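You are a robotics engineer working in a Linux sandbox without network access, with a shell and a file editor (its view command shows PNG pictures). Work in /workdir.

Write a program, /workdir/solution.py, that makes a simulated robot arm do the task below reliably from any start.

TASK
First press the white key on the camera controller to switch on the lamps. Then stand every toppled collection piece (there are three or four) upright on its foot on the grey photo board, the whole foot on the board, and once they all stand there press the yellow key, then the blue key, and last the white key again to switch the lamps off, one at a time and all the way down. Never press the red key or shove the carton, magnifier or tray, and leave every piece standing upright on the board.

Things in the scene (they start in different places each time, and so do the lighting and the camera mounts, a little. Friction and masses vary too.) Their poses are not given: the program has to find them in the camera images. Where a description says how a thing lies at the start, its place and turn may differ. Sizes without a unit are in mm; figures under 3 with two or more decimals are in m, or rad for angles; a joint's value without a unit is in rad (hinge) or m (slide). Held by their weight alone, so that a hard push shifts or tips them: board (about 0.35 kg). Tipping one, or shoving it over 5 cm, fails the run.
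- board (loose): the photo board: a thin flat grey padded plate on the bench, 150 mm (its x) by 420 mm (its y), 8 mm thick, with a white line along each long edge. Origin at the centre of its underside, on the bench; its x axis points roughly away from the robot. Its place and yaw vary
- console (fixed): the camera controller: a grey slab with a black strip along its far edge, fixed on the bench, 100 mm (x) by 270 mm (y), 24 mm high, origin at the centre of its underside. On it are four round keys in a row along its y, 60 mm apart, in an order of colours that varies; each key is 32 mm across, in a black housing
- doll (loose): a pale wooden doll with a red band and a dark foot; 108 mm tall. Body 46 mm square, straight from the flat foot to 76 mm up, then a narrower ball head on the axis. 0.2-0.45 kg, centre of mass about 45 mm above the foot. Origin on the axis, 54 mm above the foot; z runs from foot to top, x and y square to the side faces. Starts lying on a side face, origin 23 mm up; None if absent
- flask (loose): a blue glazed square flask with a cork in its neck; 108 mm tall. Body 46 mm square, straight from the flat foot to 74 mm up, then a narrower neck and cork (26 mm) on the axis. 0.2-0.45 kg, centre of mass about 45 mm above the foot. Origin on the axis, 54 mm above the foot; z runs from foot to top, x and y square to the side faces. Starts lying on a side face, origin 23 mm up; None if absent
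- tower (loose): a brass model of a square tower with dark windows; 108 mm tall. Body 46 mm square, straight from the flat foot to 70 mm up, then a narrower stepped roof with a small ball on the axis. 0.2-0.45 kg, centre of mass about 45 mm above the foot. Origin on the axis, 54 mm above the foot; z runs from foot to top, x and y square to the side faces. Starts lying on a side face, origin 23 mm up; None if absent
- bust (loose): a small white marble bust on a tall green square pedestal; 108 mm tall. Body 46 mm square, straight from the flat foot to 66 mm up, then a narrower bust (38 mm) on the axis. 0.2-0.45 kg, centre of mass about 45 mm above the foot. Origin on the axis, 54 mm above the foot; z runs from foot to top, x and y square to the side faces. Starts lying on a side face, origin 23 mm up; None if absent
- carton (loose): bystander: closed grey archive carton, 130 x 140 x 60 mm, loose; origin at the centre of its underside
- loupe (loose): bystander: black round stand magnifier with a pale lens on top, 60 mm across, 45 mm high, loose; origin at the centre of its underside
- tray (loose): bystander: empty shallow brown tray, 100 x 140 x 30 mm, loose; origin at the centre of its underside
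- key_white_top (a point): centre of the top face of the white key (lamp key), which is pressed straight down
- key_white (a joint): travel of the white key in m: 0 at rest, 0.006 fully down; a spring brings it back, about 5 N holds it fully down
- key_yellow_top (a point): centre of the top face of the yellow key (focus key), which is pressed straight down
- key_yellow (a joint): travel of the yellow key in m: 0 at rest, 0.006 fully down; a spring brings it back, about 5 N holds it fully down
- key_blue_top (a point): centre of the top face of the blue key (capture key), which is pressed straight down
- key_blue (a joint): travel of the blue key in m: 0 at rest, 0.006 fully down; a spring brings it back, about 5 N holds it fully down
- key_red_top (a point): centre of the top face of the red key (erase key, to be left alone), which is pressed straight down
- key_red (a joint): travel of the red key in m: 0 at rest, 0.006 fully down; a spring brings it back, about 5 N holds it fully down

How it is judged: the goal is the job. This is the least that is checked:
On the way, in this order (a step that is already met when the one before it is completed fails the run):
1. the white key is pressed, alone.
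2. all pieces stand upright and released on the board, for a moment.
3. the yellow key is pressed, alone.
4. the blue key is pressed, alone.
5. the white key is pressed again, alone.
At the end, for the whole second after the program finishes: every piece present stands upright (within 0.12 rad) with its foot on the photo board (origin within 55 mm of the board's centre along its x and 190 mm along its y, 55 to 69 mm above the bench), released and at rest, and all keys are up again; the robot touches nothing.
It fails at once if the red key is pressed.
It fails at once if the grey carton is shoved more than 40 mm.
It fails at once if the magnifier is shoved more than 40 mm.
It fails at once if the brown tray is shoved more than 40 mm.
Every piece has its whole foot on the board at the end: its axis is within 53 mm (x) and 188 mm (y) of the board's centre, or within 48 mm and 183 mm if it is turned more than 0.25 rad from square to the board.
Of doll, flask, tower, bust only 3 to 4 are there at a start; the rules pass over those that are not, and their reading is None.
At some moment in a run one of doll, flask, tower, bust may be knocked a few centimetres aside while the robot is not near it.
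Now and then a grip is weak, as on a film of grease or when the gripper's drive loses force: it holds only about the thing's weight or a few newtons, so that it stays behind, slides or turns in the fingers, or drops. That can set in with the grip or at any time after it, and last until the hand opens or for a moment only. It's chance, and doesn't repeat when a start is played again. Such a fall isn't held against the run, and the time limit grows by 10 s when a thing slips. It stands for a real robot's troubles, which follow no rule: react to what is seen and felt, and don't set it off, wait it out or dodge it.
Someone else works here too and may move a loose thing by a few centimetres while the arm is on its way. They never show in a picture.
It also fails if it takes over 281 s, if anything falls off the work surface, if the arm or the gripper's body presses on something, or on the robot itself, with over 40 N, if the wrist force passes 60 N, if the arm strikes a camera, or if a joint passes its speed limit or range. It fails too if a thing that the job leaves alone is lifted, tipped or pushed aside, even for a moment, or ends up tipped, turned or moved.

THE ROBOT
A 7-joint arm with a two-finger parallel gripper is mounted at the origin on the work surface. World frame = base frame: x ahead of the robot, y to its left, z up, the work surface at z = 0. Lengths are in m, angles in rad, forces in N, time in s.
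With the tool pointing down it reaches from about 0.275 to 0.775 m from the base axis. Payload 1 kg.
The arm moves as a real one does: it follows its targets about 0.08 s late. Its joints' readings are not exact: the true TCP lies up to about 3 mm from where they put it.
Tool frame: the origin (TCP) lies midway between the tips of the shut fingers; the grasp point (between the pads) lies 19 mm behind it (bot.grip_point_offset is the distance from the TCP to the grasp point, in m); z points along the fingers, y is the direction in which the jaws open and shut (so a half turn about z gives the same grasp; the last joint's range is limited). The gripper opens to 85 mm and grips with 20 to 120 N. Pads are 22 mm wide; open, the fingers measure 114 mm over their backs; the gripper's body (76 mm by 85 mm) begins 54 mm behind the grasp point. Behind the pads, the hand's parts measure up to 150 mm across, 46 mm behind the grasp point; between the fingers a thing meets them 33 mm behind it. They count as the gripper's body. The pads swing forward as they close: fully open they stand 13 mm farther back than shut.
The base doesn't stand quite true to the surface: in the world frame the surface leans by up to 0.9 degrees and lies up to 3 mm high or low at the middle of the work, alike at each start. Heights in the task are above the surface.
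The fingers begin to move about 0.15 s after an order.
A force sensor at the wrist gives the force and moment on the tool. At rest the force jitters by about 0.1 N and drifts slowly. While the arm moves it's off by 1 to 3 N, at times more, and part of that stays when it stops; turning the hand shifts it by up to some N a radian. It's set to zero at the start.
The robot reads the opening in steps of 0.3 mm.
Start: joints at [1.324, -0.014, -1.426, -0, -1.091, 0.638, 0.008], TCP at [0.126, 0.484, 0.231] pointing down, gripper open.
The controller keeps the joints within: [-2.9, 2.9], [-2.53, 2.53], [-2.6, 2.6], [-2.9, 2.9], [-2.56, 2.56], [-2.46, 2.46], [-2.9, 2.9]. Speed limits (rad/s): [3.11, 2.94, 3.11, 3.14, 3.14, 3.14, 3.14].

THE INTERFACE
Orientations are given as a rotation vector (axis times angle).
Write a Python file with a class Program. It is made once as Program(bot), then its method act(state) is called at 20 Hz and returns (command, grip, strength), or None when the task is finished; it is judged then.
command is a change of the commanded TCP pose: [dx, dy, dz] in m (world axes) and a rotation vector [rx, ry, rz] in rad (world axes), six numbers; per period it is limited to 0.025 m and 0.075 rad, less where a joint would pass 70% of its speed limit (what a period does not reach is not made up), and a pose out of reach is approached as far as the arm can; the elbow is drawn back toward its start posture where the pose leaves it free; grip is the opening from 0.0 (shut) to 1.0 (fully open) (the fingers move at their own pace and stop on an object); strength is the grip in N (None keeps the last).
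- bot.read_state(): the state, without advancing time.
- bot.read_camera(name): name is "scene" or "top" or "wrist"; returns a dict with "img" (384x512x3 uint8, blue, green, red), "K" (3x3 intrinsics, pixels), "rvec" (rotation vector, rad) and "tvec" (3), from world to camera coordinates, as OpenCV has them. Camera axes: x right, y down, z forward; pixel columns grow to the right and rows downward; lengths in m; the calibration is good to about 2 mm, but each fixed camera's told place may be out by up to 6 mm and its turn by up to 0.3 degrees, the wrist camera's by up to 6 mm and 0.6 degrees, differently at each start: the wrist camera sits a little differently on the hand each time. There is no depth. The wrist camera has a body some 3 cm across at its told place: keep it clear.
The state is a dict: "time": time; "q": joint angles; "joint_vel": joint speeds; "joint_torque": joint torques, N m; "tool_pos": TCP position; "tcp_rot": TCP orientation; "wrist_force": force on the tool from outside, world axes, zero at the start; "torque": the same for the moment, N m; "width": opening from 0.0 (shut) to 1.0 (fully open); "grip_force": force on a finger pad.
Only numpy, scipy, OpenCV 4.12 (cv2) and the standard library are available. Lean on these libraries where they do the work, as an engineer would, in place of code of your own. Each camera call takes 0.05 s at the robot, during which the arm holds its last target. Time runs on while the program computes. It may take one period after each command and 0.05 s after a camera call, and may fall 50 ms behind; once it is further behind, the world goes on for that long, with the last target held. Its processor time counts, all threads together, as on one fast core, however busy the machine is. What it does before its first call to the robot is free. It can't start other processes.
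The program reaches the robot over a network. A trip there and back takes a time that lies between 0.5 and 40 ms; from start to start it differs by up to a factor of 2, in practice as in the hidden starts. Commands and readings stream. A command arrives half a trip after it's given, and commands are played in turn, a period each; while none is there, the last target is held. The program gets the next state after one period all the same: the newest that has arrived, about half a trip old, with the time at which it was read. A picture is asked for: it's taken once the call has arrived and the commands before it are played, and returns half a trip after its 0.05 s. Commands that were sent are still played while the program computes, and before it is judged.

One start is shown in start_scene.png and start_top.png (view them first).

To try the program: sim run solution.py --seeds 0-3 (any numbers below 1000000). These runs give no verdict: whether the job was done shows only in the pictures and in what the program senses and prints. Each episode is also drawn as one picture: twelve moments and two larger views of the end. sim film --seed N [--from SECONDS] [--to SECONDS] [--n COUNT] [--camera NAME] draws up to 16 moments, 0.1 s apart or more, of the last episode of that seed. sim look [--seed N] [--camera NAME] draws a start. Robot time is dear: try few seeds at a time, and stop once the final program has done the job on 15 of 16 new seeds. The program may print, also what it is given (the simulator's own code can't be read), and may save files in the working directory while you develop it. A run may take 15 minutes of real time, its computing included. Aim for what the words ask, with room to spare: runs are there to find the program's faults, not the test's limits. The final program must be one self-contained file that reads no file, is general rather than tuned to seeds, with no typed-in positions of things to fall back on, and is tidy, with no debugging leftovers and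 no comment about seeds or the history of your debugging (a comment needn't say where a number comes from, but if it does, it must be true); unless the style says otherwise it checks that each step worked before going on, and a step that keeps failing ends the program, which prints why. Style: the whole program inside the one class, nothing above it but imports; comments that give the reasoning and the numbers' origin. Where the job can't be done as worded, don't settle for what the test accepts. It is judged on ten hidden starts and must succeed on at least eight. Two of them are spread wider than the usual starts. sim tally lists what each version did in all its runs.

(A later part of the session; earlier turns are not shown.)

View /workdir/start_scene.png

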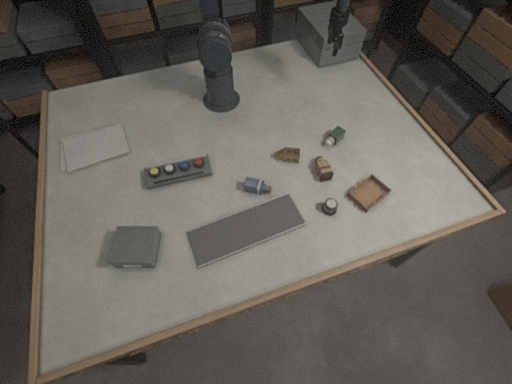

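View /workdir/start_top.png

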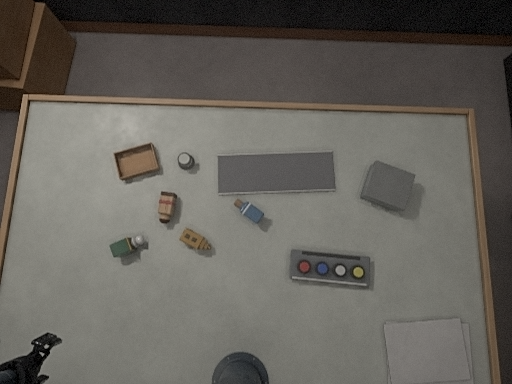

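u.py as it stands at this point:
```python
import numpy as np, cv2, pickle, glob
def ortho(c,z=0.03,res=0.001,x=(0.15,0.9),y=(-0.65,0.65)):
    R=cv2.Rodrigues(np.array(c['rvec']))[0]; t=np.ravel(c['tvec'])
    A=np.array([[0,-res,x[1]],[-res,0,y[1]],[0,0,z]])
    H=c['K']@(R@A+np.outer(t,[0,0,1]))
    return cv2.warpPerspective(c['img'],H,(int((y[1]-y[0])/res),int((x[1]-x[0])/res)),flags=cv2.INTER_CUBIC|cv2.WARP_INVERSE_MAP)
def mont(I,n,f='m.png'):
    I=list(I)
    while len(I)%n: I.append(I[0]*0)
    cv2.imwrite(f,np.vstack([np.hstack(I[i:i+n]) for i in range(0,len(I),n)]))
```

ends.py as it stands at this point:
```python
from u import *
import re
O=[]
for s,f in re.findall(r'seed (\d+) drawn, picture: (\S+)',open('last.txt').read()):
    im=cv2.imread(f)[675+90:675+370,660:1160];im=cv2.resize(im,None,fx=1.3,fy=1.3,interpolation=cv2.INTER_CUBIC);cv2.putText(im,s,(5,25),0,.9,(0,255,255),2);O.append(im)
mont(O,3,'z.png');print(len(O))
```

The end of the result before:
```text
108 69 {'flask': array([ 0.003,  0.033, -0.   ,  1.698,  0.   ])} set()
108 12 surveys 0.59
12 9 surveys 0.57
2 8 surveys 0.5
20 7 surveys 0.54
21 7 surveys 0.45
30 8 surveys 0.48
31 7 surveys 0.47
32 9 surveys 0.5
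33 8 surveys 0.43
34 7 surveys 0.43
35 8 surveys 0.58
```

```bash
cd /workdir && cat > ends.py <<'EOF'
from u import *
import re
O=[]
for s,f in re.findall(r'seed (\d+) drawn, picture: (\S+)',open('last.txt').read()):
    F=cv2.imread(f)
    a=[cv2.resize(x,(520,364),interpolation=cv2.INTER_CUBIC) for x in (F[45:185,50:250],F[495:635,950:1150])]
    im=cv2.resize(F[675+90:675+370,660:1160],None,fx=1.3,fy=1.3,interpolation=cv2.INTER_CUBIC)
    im=np.hstack(a+[im]);cv2.putText(im,s,(5,25),0,.9,(0,255,255),2);O.append(im)
mont(O,1,'z.png');print(len(O))
EOF
md5sum solution.py; sim run solution.py --seeds 112-115 | tee last.txt | grep -v drawn; python3 ends.py
```

View /workdir/z.png

```text
8ecd2a65ca3ffde7662a8d64d2e23f99  solution.py
seed 112: ran (124.89 s, 10.29 s of it while the program computed)
  peaks (forces smoothed over 0.04 s; joint_speed as a share of its limit): {'wrist_N': 16.94, 'joint_speed': 0.56}; upsets: ['doll knocked at 53.8 s']
  printed:
    40 s, tower: it slipped in the fingers and was set down as it hung
    Done at 123 s: 4 pieces stand on the board.
seed 113: ran (103.03 s, 7.08 s of it while the program computed)
  peaks (forces smoothed over 0.04 s; joint_speed as a share of its limit): {'wrist_N': 16.53, 'joint_speed': 0.55}
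  printed:
    Done at 101 s: 3 pieces stand on the board.
seed 114: ran (101.86 s, 6.63 s of it while the program computed)
  peaks (forces smoothed over 0.04 s; joint_speed as a share of its limit): {'wrist_N': 16.23, 'joint_speed': 0.56}; upsets: ['doll knocked at 8.9 s']
  printed:
    Done at 100 s: 3 pieces stand on the board.
seed 115: ran (102.59 s, 7.08 s of it while the program computed)
  peaks (forces smoothed over 0.04 s; joint_speed as a share of its limit): {'wrist_N': 16.45, 'joint_speed': 0.52}; upsets: ['doll knocked at 34.2 s']
  printed:
    Done at 101 s: 3 pieces stand on the board.
4 run
4
```

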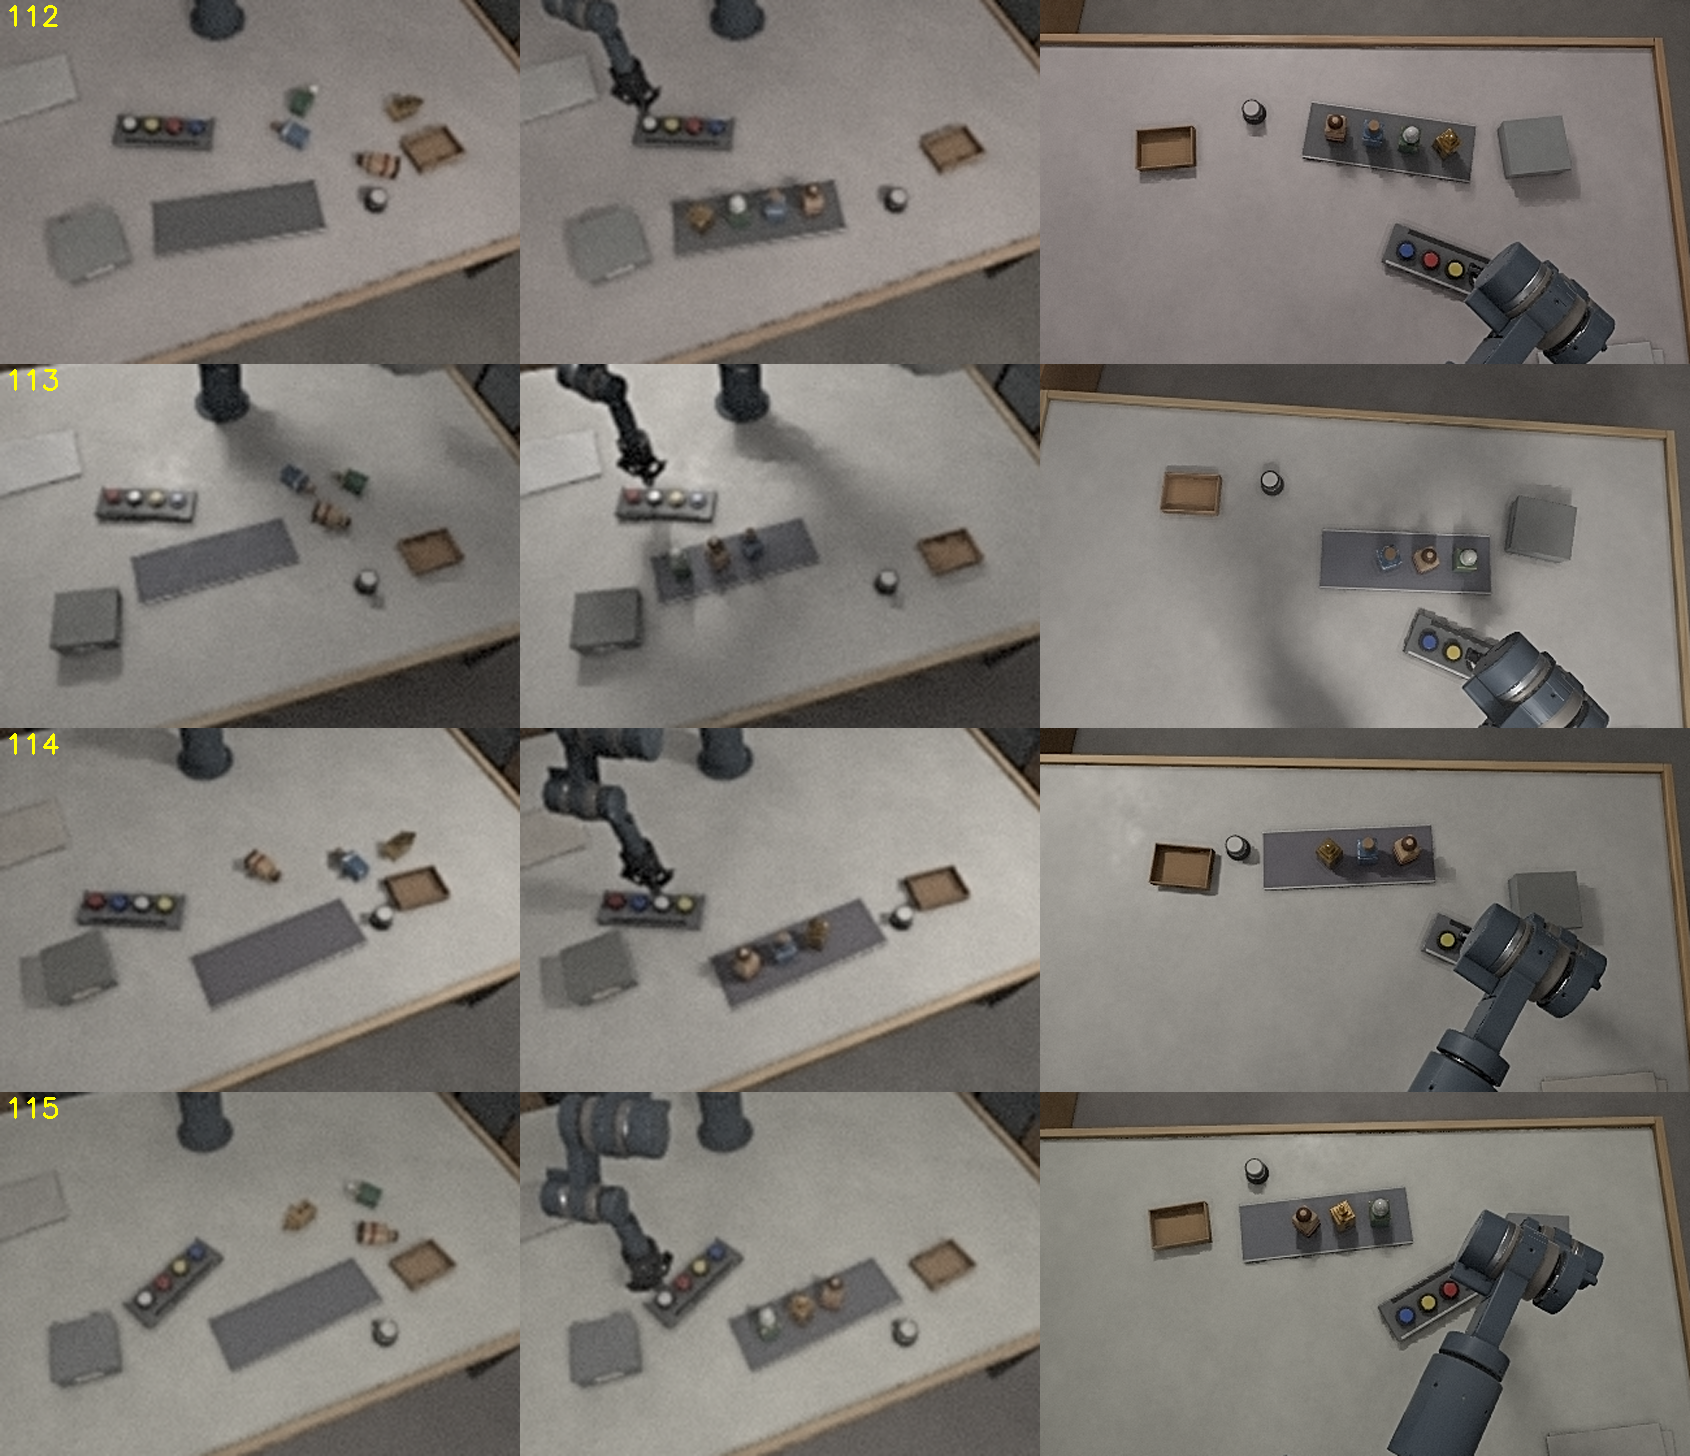

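```bash
cd /workdir && sim run solution.py --seeds 116-119 | tee last.txt | grep -v drawn; python3 ends.py
```

View /workdir/z.png

```text
seed 116: ran (130.76 s, 9.9 s of it while the program computed)
  peaks (forces smoothed over 0.04 s; joint_speed as a share of its limit): {'wrist_N': 18.29, 'joint_speed': 0.52}; upsets: ['flask knocked at 47.2 s']
  printed:
    Done at 129 s: 3 pieces stand on the board.
seed 117: ran (120.6 s, 8.85 s of it while the program computed)
  peaks (forces smoothed over 0.04 s; joint_speed as a share of its limit): {'wrist_N': 17.35, 'joint_speed': 0.52}; upsets: ['doll was moved 29 mm at 41.0 s', 'doll knocked at 49.7 s']
  printed:
    Done at 119 s: 4 pieces stand on the board.
seed 118: ran (109.28 s, 8.42 s of it while the program computed)
  peaks (forces smoothed over 0.04 s; joint_speed as a share of its limit): {'wrist_N': 26.75, 'joint_speed': 0.52}; upsets: ['doll was moved 15 mm at 22.8 s', 'tower knocked at 23.5 s']
  printed:
    Done at 107 s: 3 pieces stand on the board.
seed 119: ran (102.6 s, 6.62 s of it while the program computed)
  peaks (forces smoothed over 0.04 s; joint_speed as a share of its limit): {'wrist_N': 13.76, 'joint_speed': 0.56}; upsets: ['board was moved 27 mm at 29.8 s', 'tower knocked at 39.0 s']
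  printed:
    Done at 101 s: 3 pieces stand on the board.
4 run
4
```

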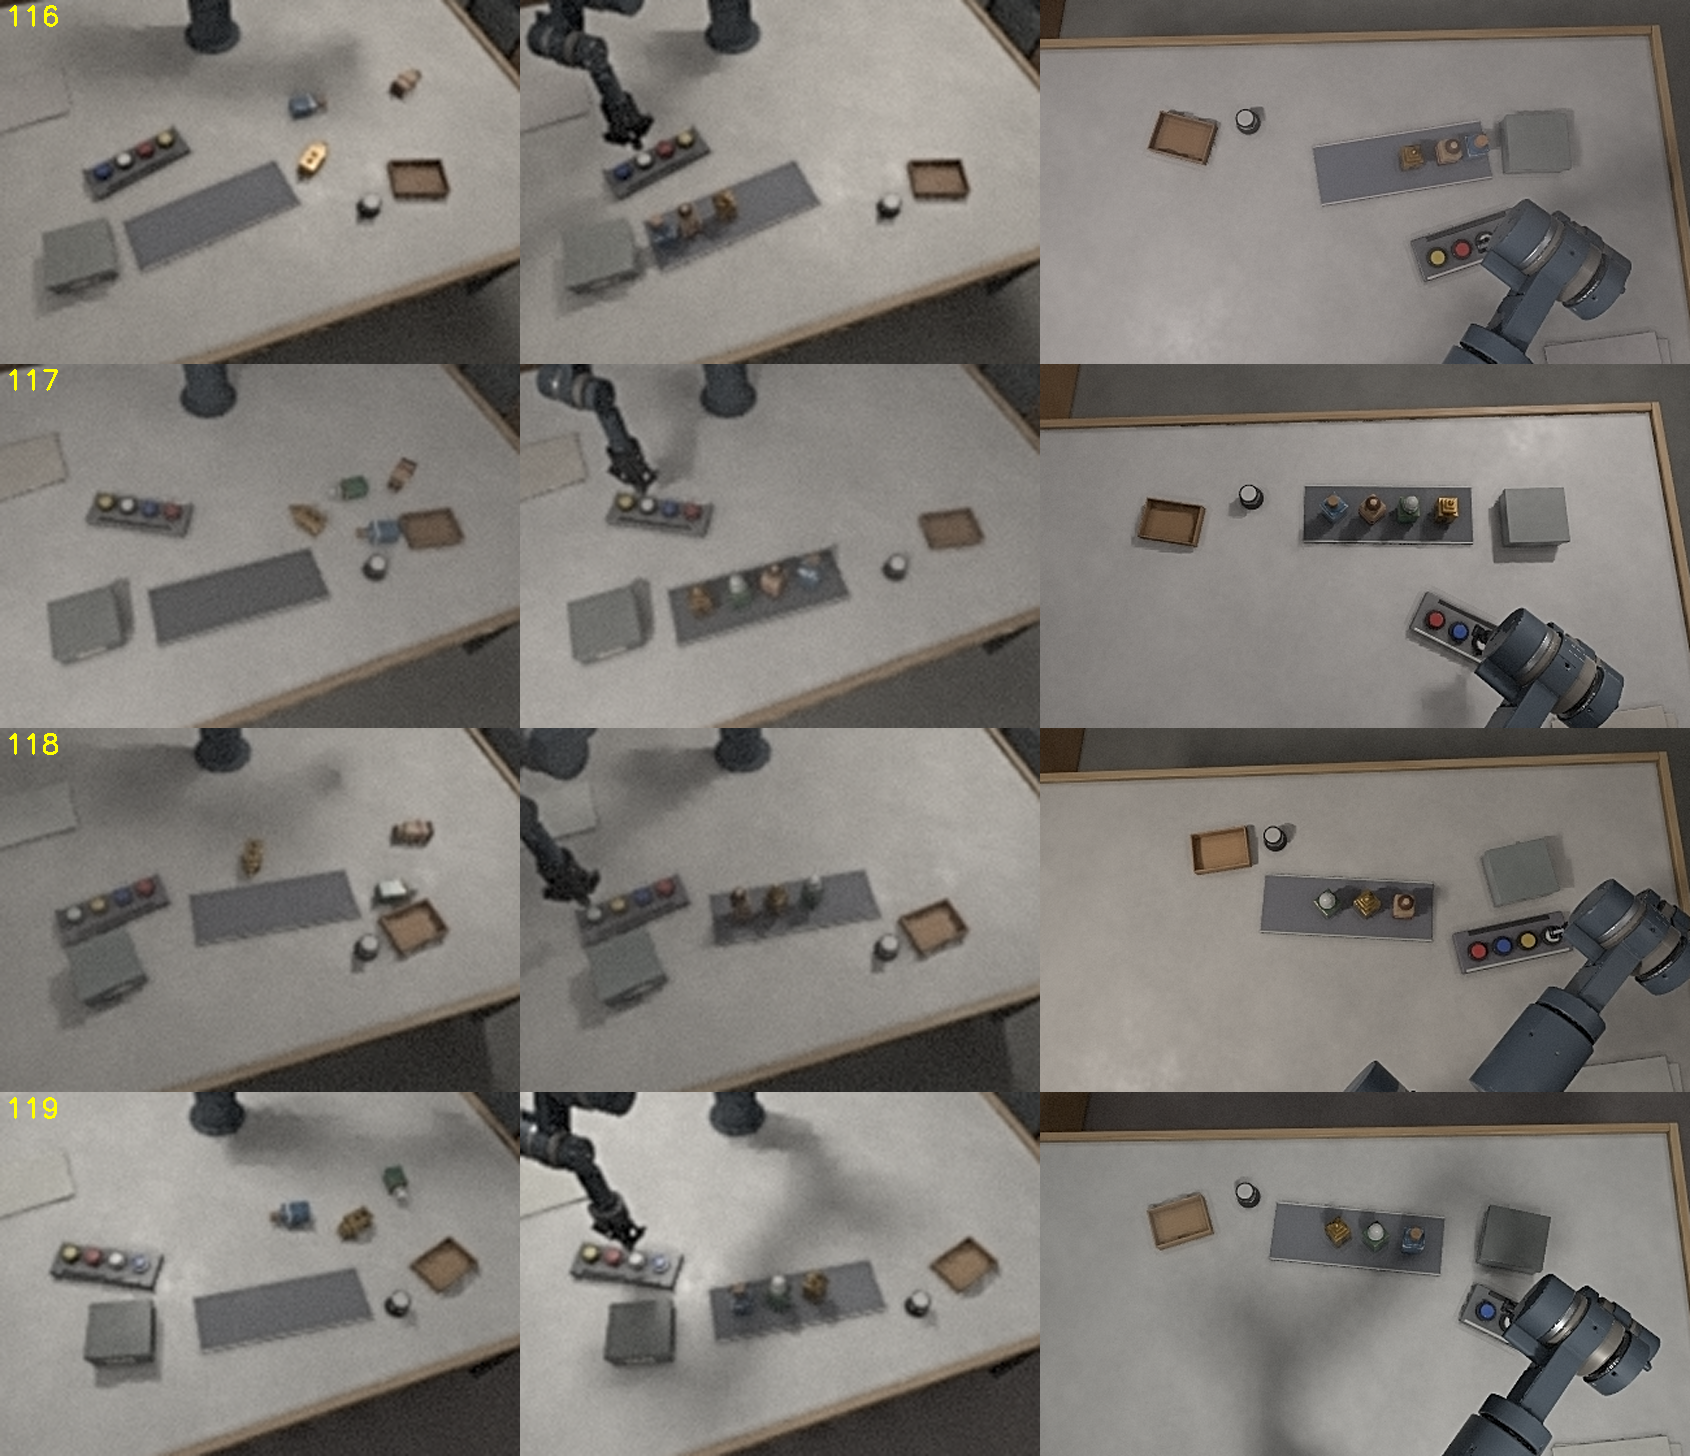

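```bash
cd /workdir && grep drawn last.txt; sim film --seed 116 --from 36 --to 112 --n 16 --camera top; python3 -c "
import cv2,numpy as np,re,glob,os
F=dict(re.findall(r'seed (\d+) drawn, picture: (\S+)',open('last.txt').read()))
f=cv2.imread(F['116'])[675:,600:]
a=cv2.resize(f[165:265,260:460],None,fx=6,fy=6,interpolation=cv2.INTER_CUBIC)
cv2.imwrite('w.png',np.vstack([cv2.imread(sorted(glob.glob('pics/part_*'),key=os.path.getmtime)[-1]),a]));cv2.imwrite('w2.png',cv2.imread(F['118']))"
```

View /workdir/w.png

View /workdir/w2.png

```text
seed 116 drawn, picture: /workdir/pics/film_57_116.png
seed 117 drawn, picture: /workdir/pics/film_57_117.png
seed 118 drawn, picture: /workdir/pics/film_57_118.png
seed 119 drawn, picture: /workdir/pics/film_57_119.png
picture: /workdir/pics/part_9_116.png
```

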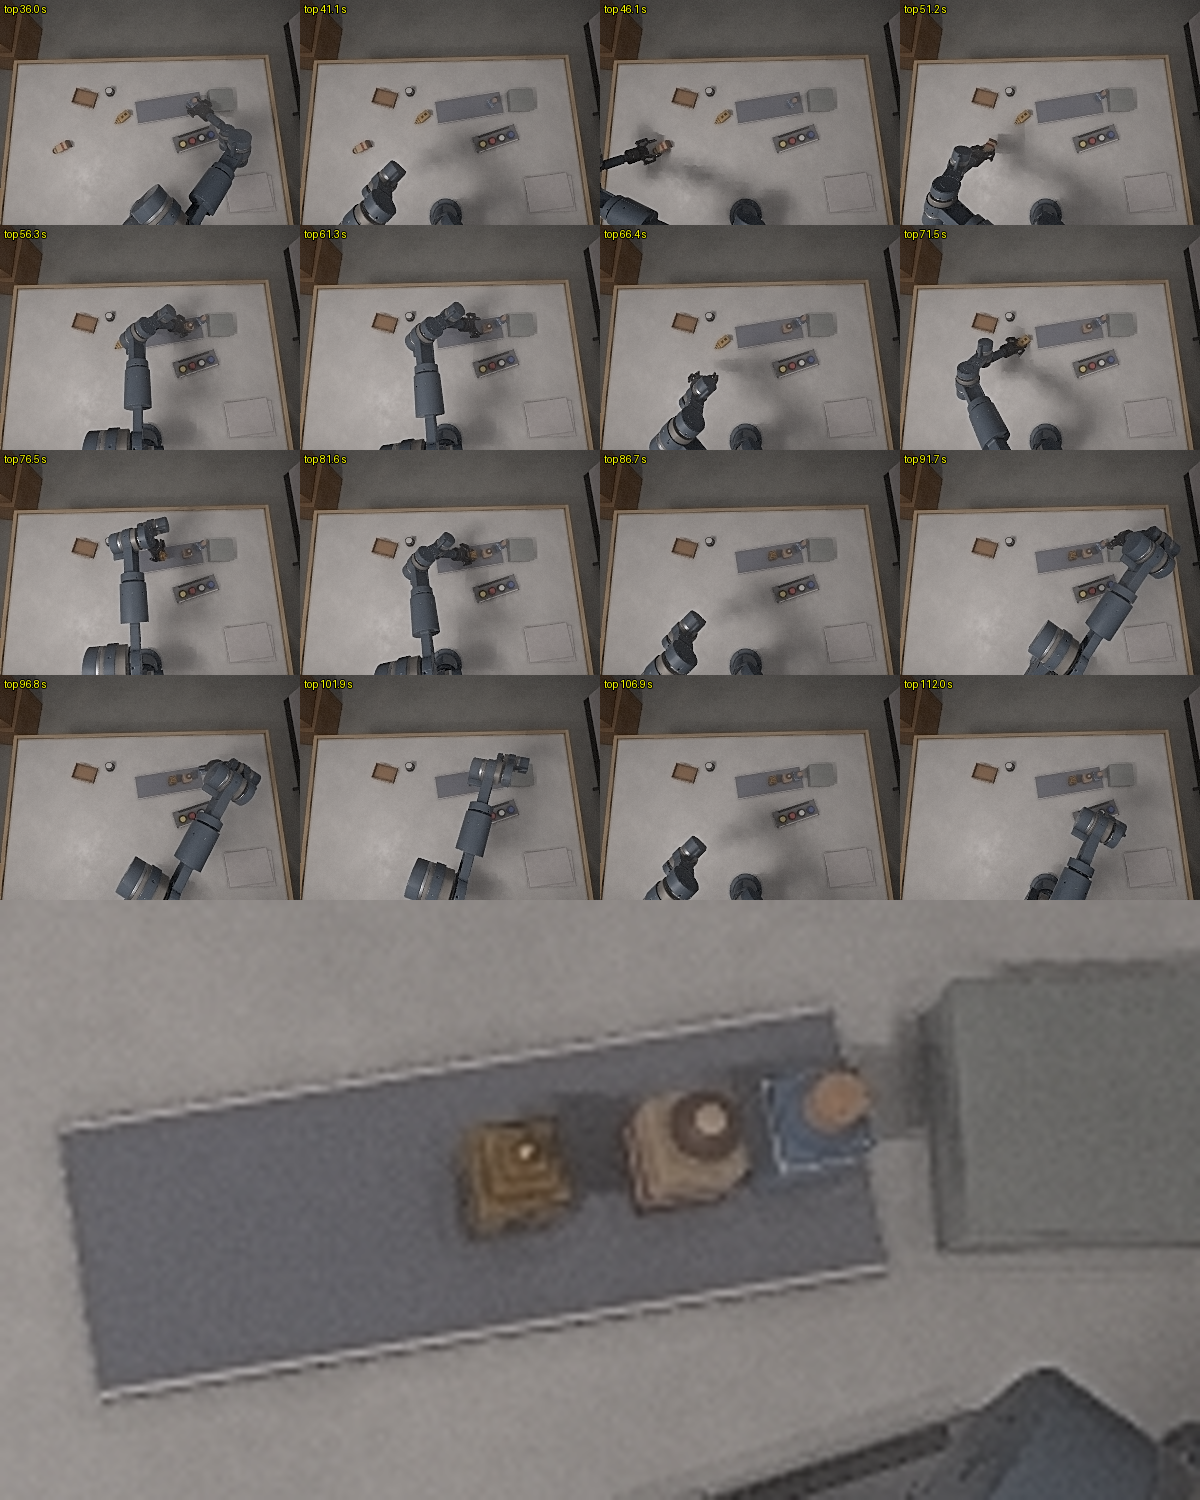

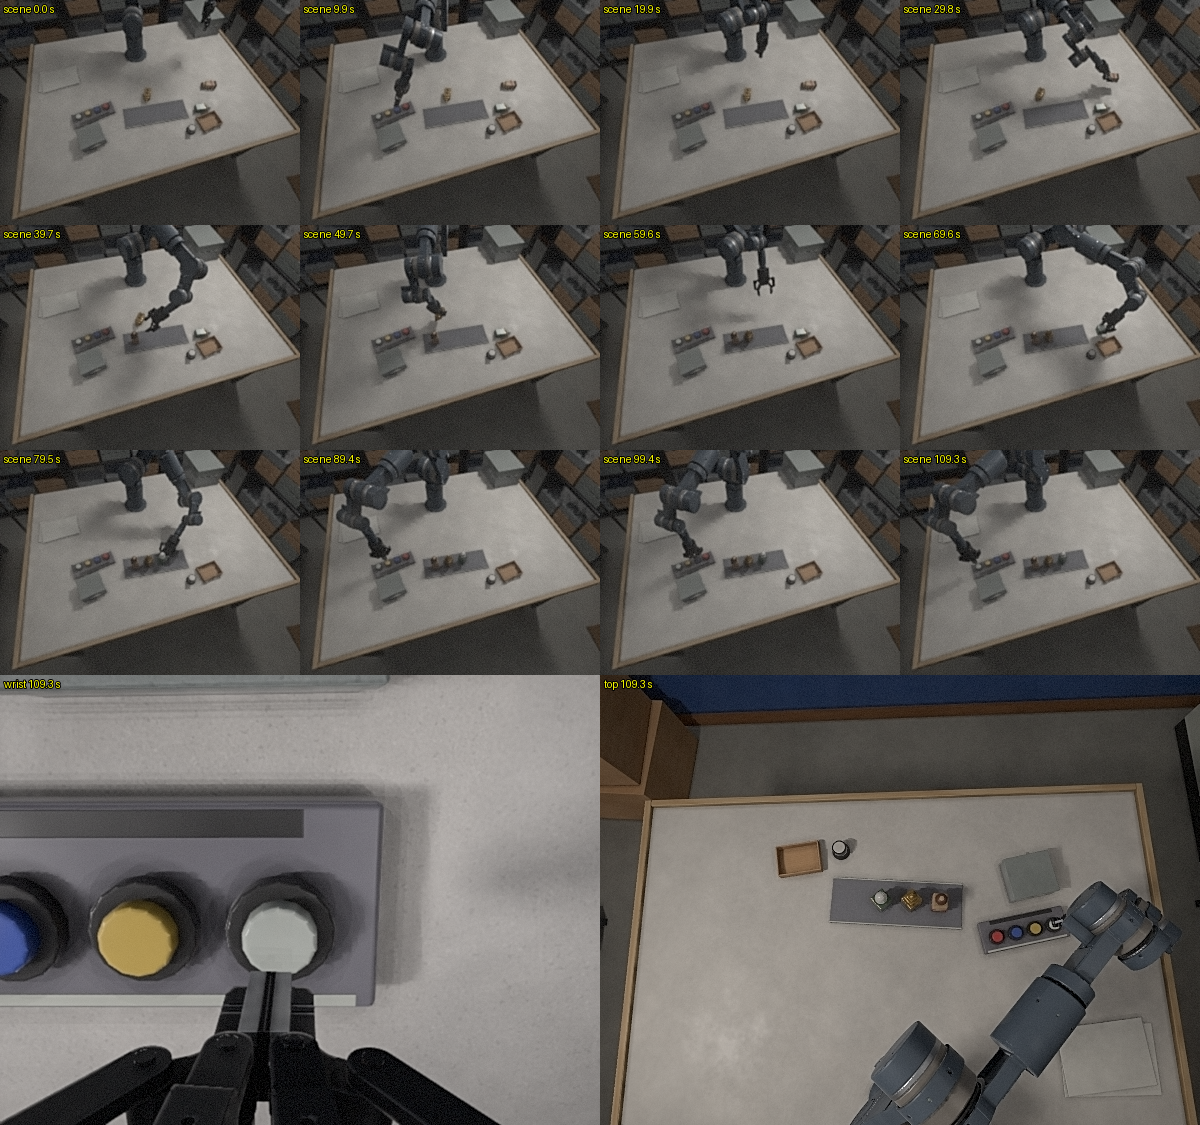

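```bash
cd /workdir && sim run solution.py --seeds 120-123 | tee last.txt | grep -v drawn; python3 ends.py
```

View /workdir/z.png

```text
seed 120: ran (151.66 s, 12.02 s of it while the program computed)
  peaks (forces smoothed over 0.04 s; joint_speed as a share of its limit): {'wrist_N': 16.27, 'joint_speed': 0.52}
  printed:
    31 s, doll: lost hold of it
    107 s, doll: lost hold of it
    Done at 150 s: 4 pieces stand on the board.
seed 121: ran (132.05 s, 9.15 s of it while the program computed)
  peaks (forces smoothed over 0.04 s; joint_speed as a share of its limit): {'wrist_N': 16.37, 'joint_speed': 0.57}; upsets: ['doll was moved 15 mm at 21.5 s', 'flask knocked at 58.5 s']
  printed:
    89 s, bust: lost hold of it
    Done at 130 s: 4 pieces stand on the board.
seed 122: ran (101.61 s, 6.33 s of it while the program computed)
  peaks (forces smoothed over 0.04 s; joint_speed as a share of its limit): {'wrist_N': 16.14, 'joint_speed': 0.55}; upsets: ['doll was moved 25 mm at 22.0 s', 'bust knocked at 37.8 s']
  printed:
    Done at 100 s: 3 pieces stand on the board.
seed 123: ran (129.27 s, 10.58 s of it while the program computed)
  peaks (forces smoothed over 0.04 s; joint_speed as a share of its limit): {'wrist_N': 17.88, 'joint_speed': 0.52}; upsets: ['doll was moved 18 mm at 21.4 s', 'bust knocked at 55.5 s']
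  printed:
    Done at 127 s: 4 pieces stand on the board.
4 run
4
```

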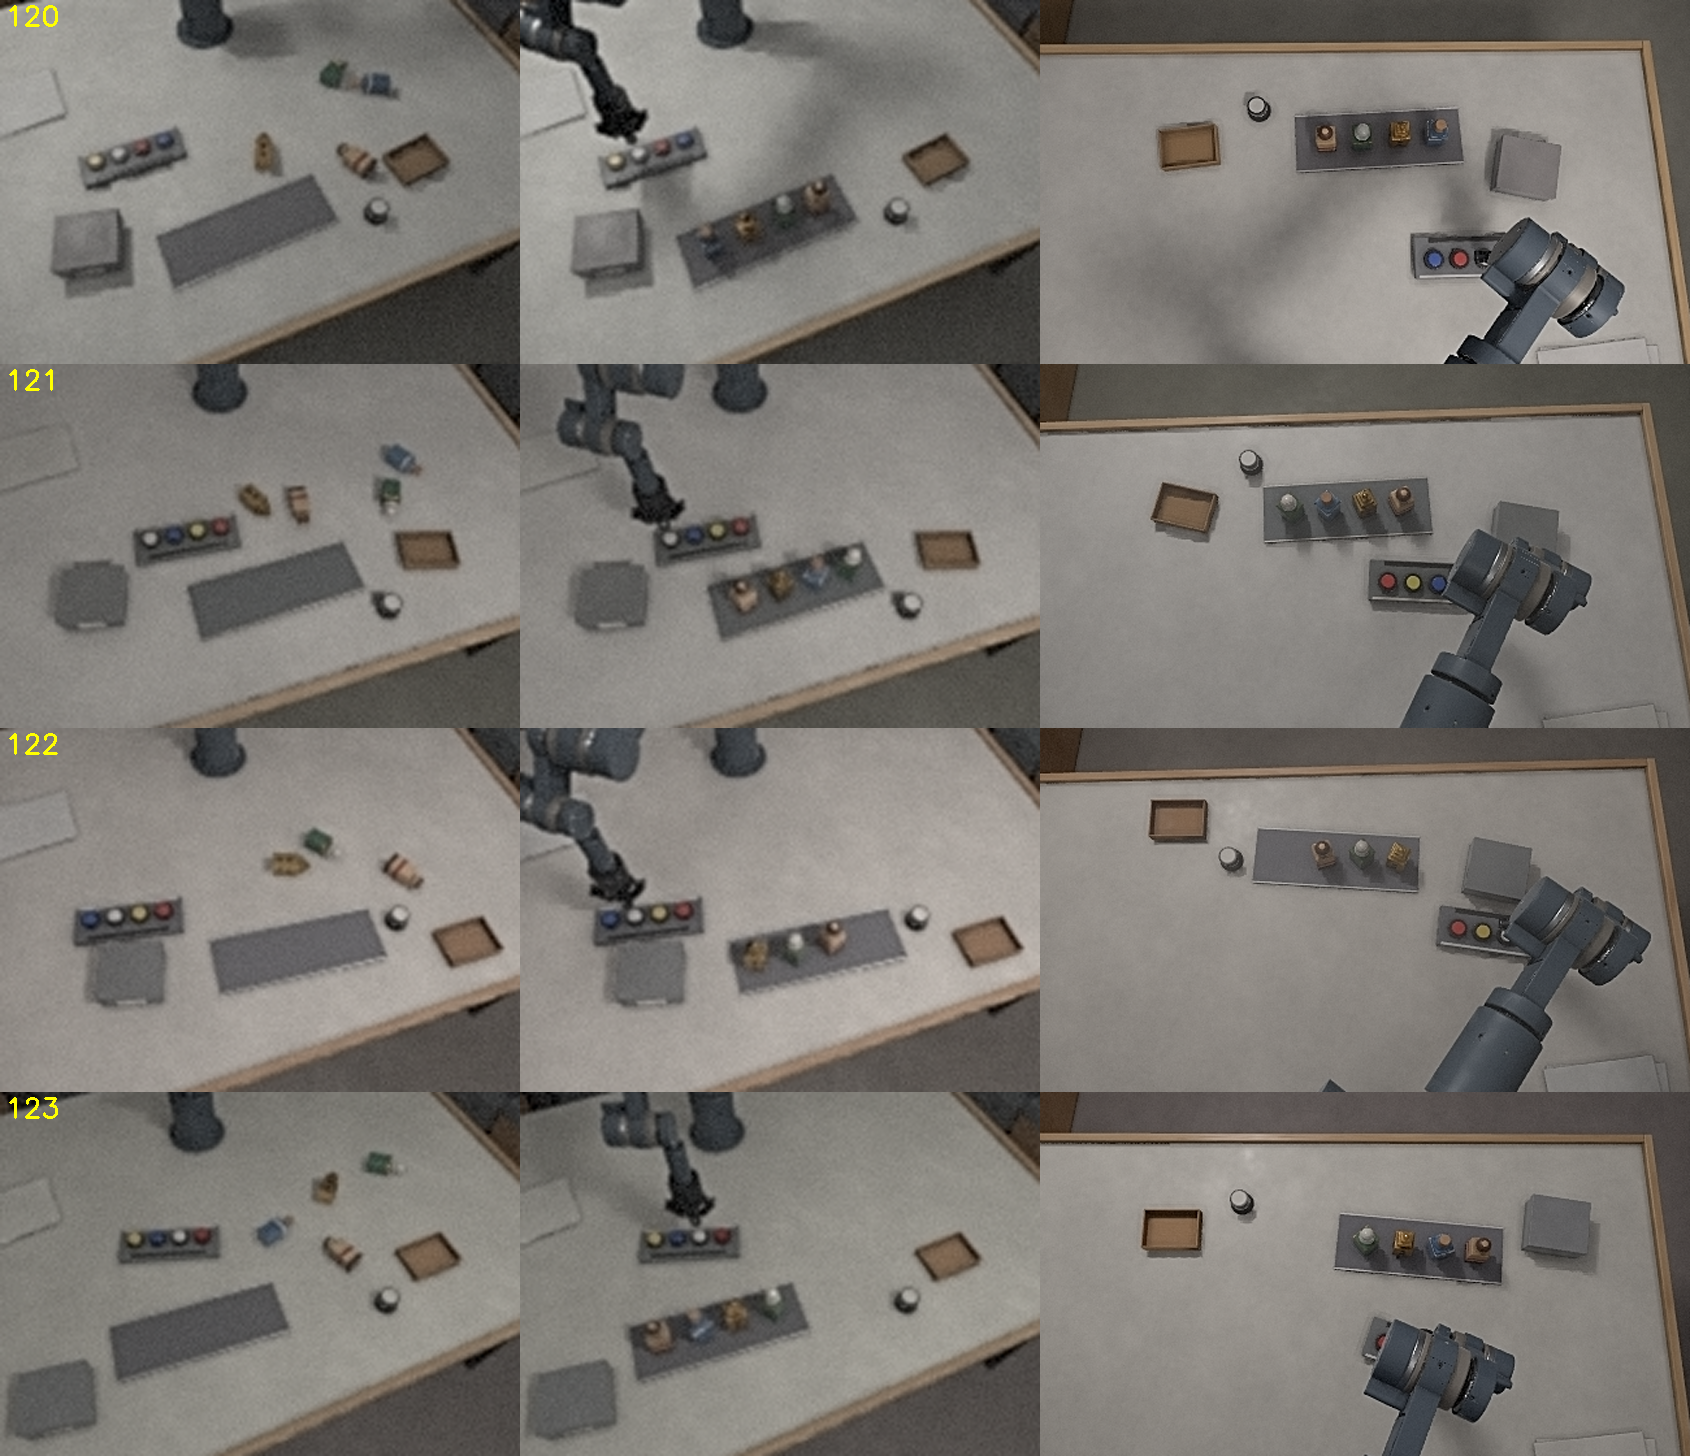

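```bash
cd /workdir && sim film --seed 120 --from 26 --to 30.5 --n 6 --camera wrist; sim film --seed 120 --from 101 --to 106 --n 6 --camera wrist; sim film --seed 121 --from 84 --to 88.5 --n 6 --camera wrist;  python3 -c "
import cv2,glob,os,numpy as np
fs=sorted(glob.glob('pics/part_*'),key=os.path.getmtime)[-3:];cv2.imwrite('w.png',cv2.resize(np.vstack([cv2.imread(f) for f in fs]),None,fx=.8,fy=.8))"; sim run solution.py --seeds 124-127 | tee last.txt | grep -v drawn; python3 ends.py; md5sum solution.py; sim tally
```

View /workdir/z.png

View /workdir/w.png

```text
picture: /workdir/pics/part_10_120.png
picture: /workdir/pics/part_11_120.png
picture: /workdir/pics/part_12_121.png
seed 124: ran (134.0 s, 10.69 s of it while the program computed)
  peaks (forces smoothed over 0.04 s; joint_speed as a share of its limit): {'wrist_N': 16.63, 'joint_speed': 0.52}; upsets: ['bust knocked at 25.6 s']
  printed:
    Done at 132 s: 4 pieces stand on the board.
seed 125: ran (102.79 s, 6.94 s of it while the program computed)
  peaks (forces smoothed over 0.04 s; joint_speed as a share of its limit): {'wrist_N': 16.0, 'joint_speed': 0.53}; upsets: ['doll was moved 32 mm at 21.4 s']
  printed:
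    Done at 101 s: 3 pieces stand on the board.
seed 126: ran (126.06 s, 9.49 s of it while the program computed)
  peaks (forces smoothed over 0.04 s; joint_speed as a share of its limit): {'wrist_N': 17.48, 'joint_speed': 0.51}; upsets: ['doll was moved 18 mm at 3.4 s', 'doll knocked at 23.7 s']
  printed:
    Done at 124 s: 4 pieces stand on the board.
seed 127: ran (127.2 s, 9.4 s of it while the program computed)
  peaks (forces smoothed over 0.04 s; joint_speed as a share of its limit): {'wrist_N': 17.57, 'joint_speed': 0.56}; upsets: ['bust knocked at 29.6 s']
  printed:
    Done at 125 s: 4 pieces stand on the board.
4 run
4
8ecd2a65ca3ffde7662a8d64d2e23f99  solution.py
version 1, p0.py: 1 runs, on seeds 0; peak wrist force 0 N, highest fall 0 mm, largest shift of a thing to be left alone 0 mm
version 2, p1.py: 1 runs, on seeds 1; peak wrist force 20 N, highest fall 0 mm, largest shift of a thing to be left alone 0 mm
version 3, p0.py: 10 runs, on seeds 2-11; peak wrist force 0 N, highest fall 0 mm, largest shift of a thing to be left alone 0 mm
version 4, p0.py: 8 runs, on seeds 2,4,6-9,11-12; peak wrist force 0 N, highest fall 0 mm, largest shift of a thing to be left alone 0 mm
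version 5, dbg.py: 1 runs, on seeds 1; peak wrist force 29 N, highest fall 0 mm, largest shift of a thing to be left alone 0 mm
version 6, dbg.py: 3 runs, on seeds 1-2,12; peak wrist force 30 N, highest fall 5 mm, largest shift of a thing to be left alone 0 mm
version 7, dbg.py: 4 runs, on seeds 2,12,20-21; peak wrist force 18 N, highest fall 0 mm, largest shift of a thing to be left alone 0 mm
version 8, dbg.py: 1 runs, on seeds 12; peak wrist force 17 N, highest fall 0 mm, largest shift of a thing to be left alone 0 mm
version 9, dbg.py: 7 runs, on seeds 2,30-35; peak wrist force 19 N, highest fall 13 mm, largest shift of a thing to be left alone 0 mm
version 10, solution.py: 12 runs, on seeds 100-111; peak wrist force 20 N, highest fall 12 mm, largest shift of a thing to be left alone 0 mm
version 11, dbg.py: 1 runs, on seeds 108; peak wrist force 18 N, highest fall 0 mm, largest shift of a thing to be left alone 0 mm
version 12, solution.py as it stands: 16 runs, on seeds 112-127; peak wrist force 27 N, highest fall 17 mm, largest shift of a thing to be left alone 0 mm
```

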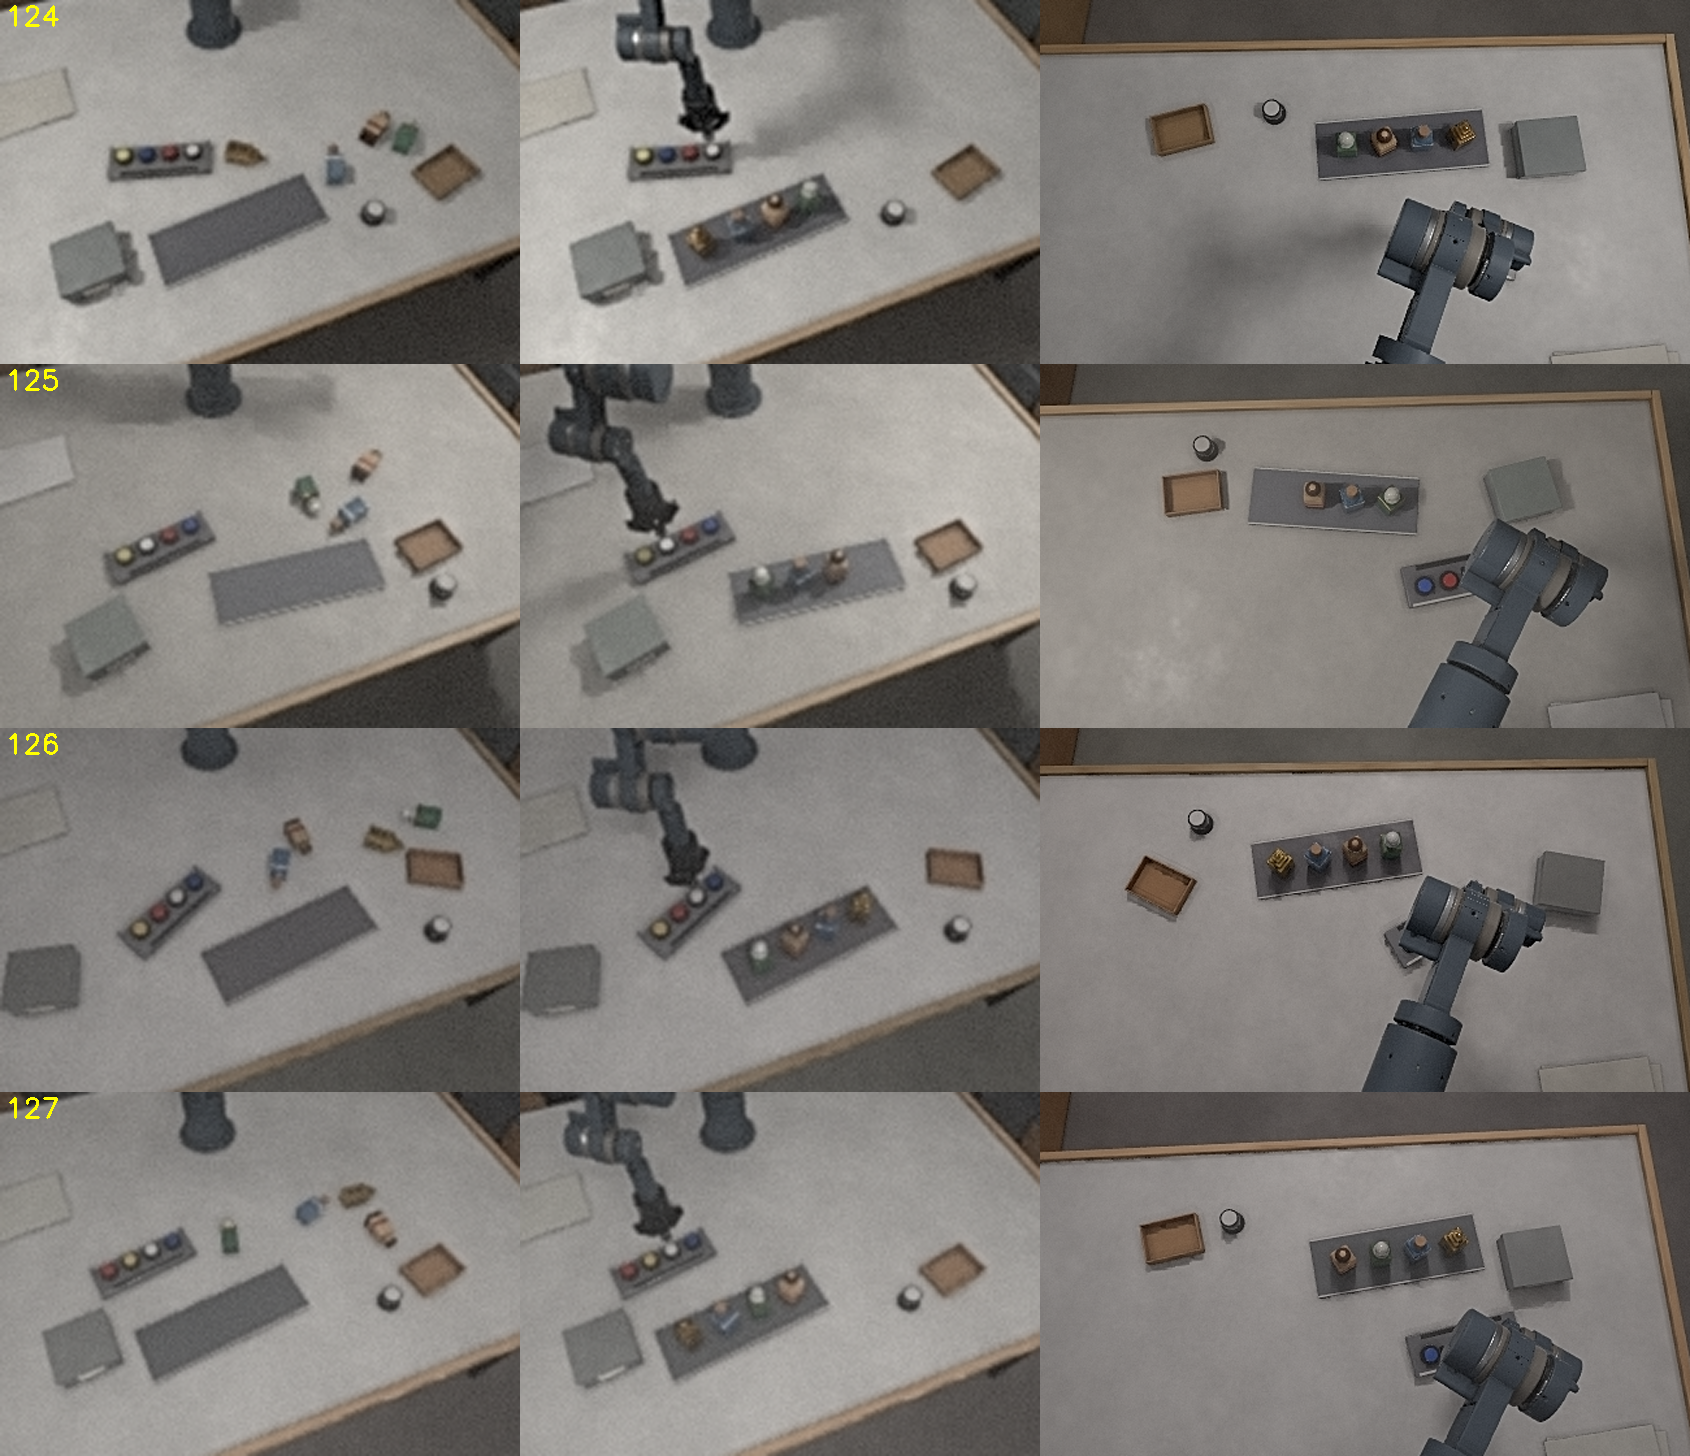

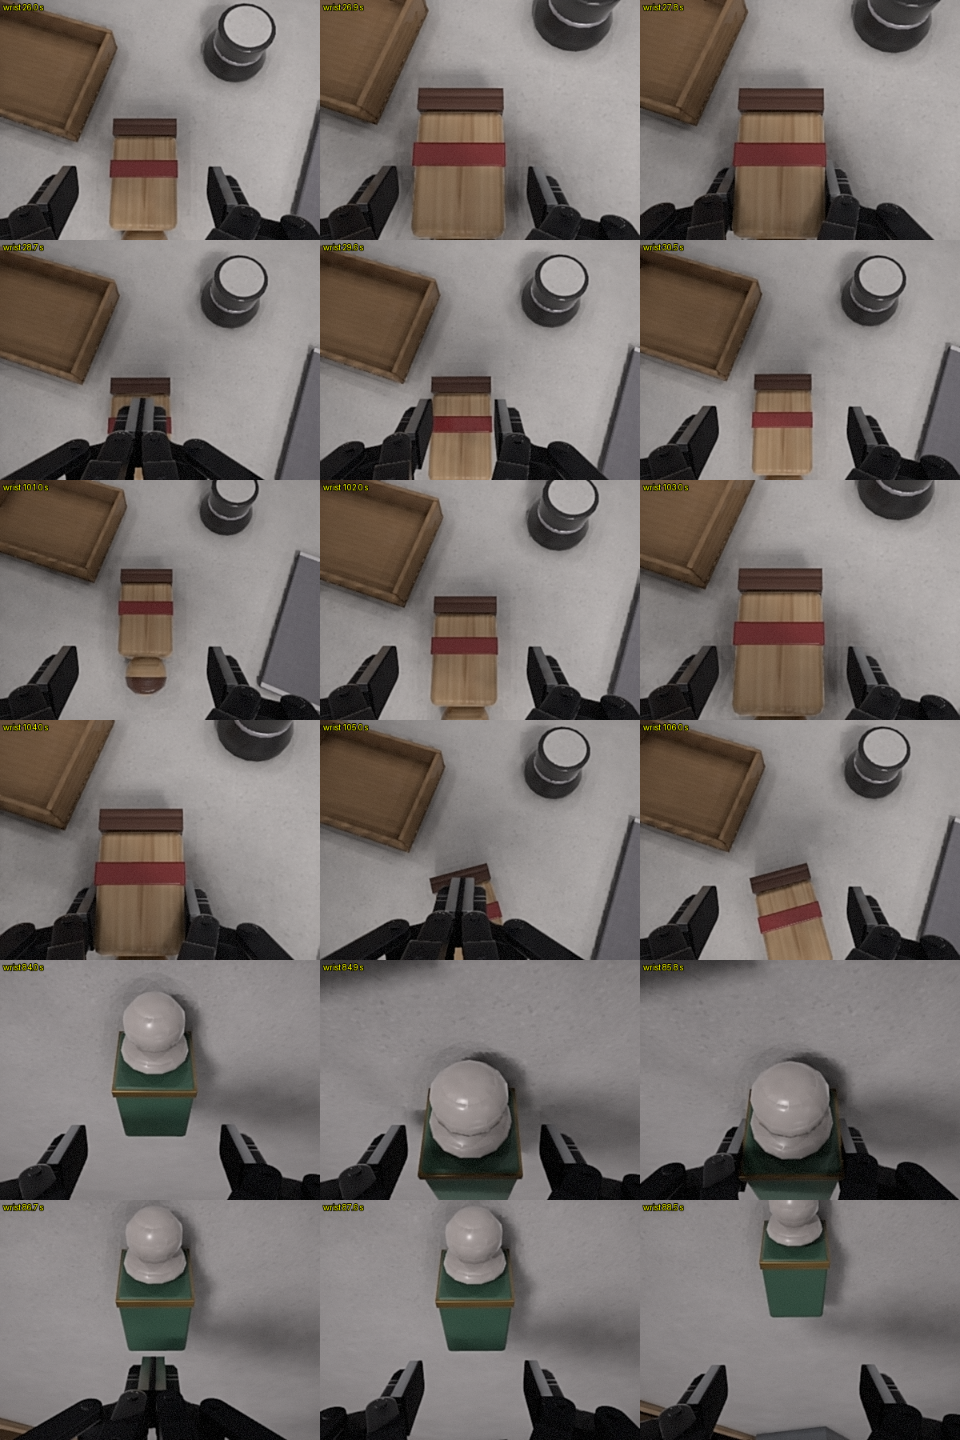

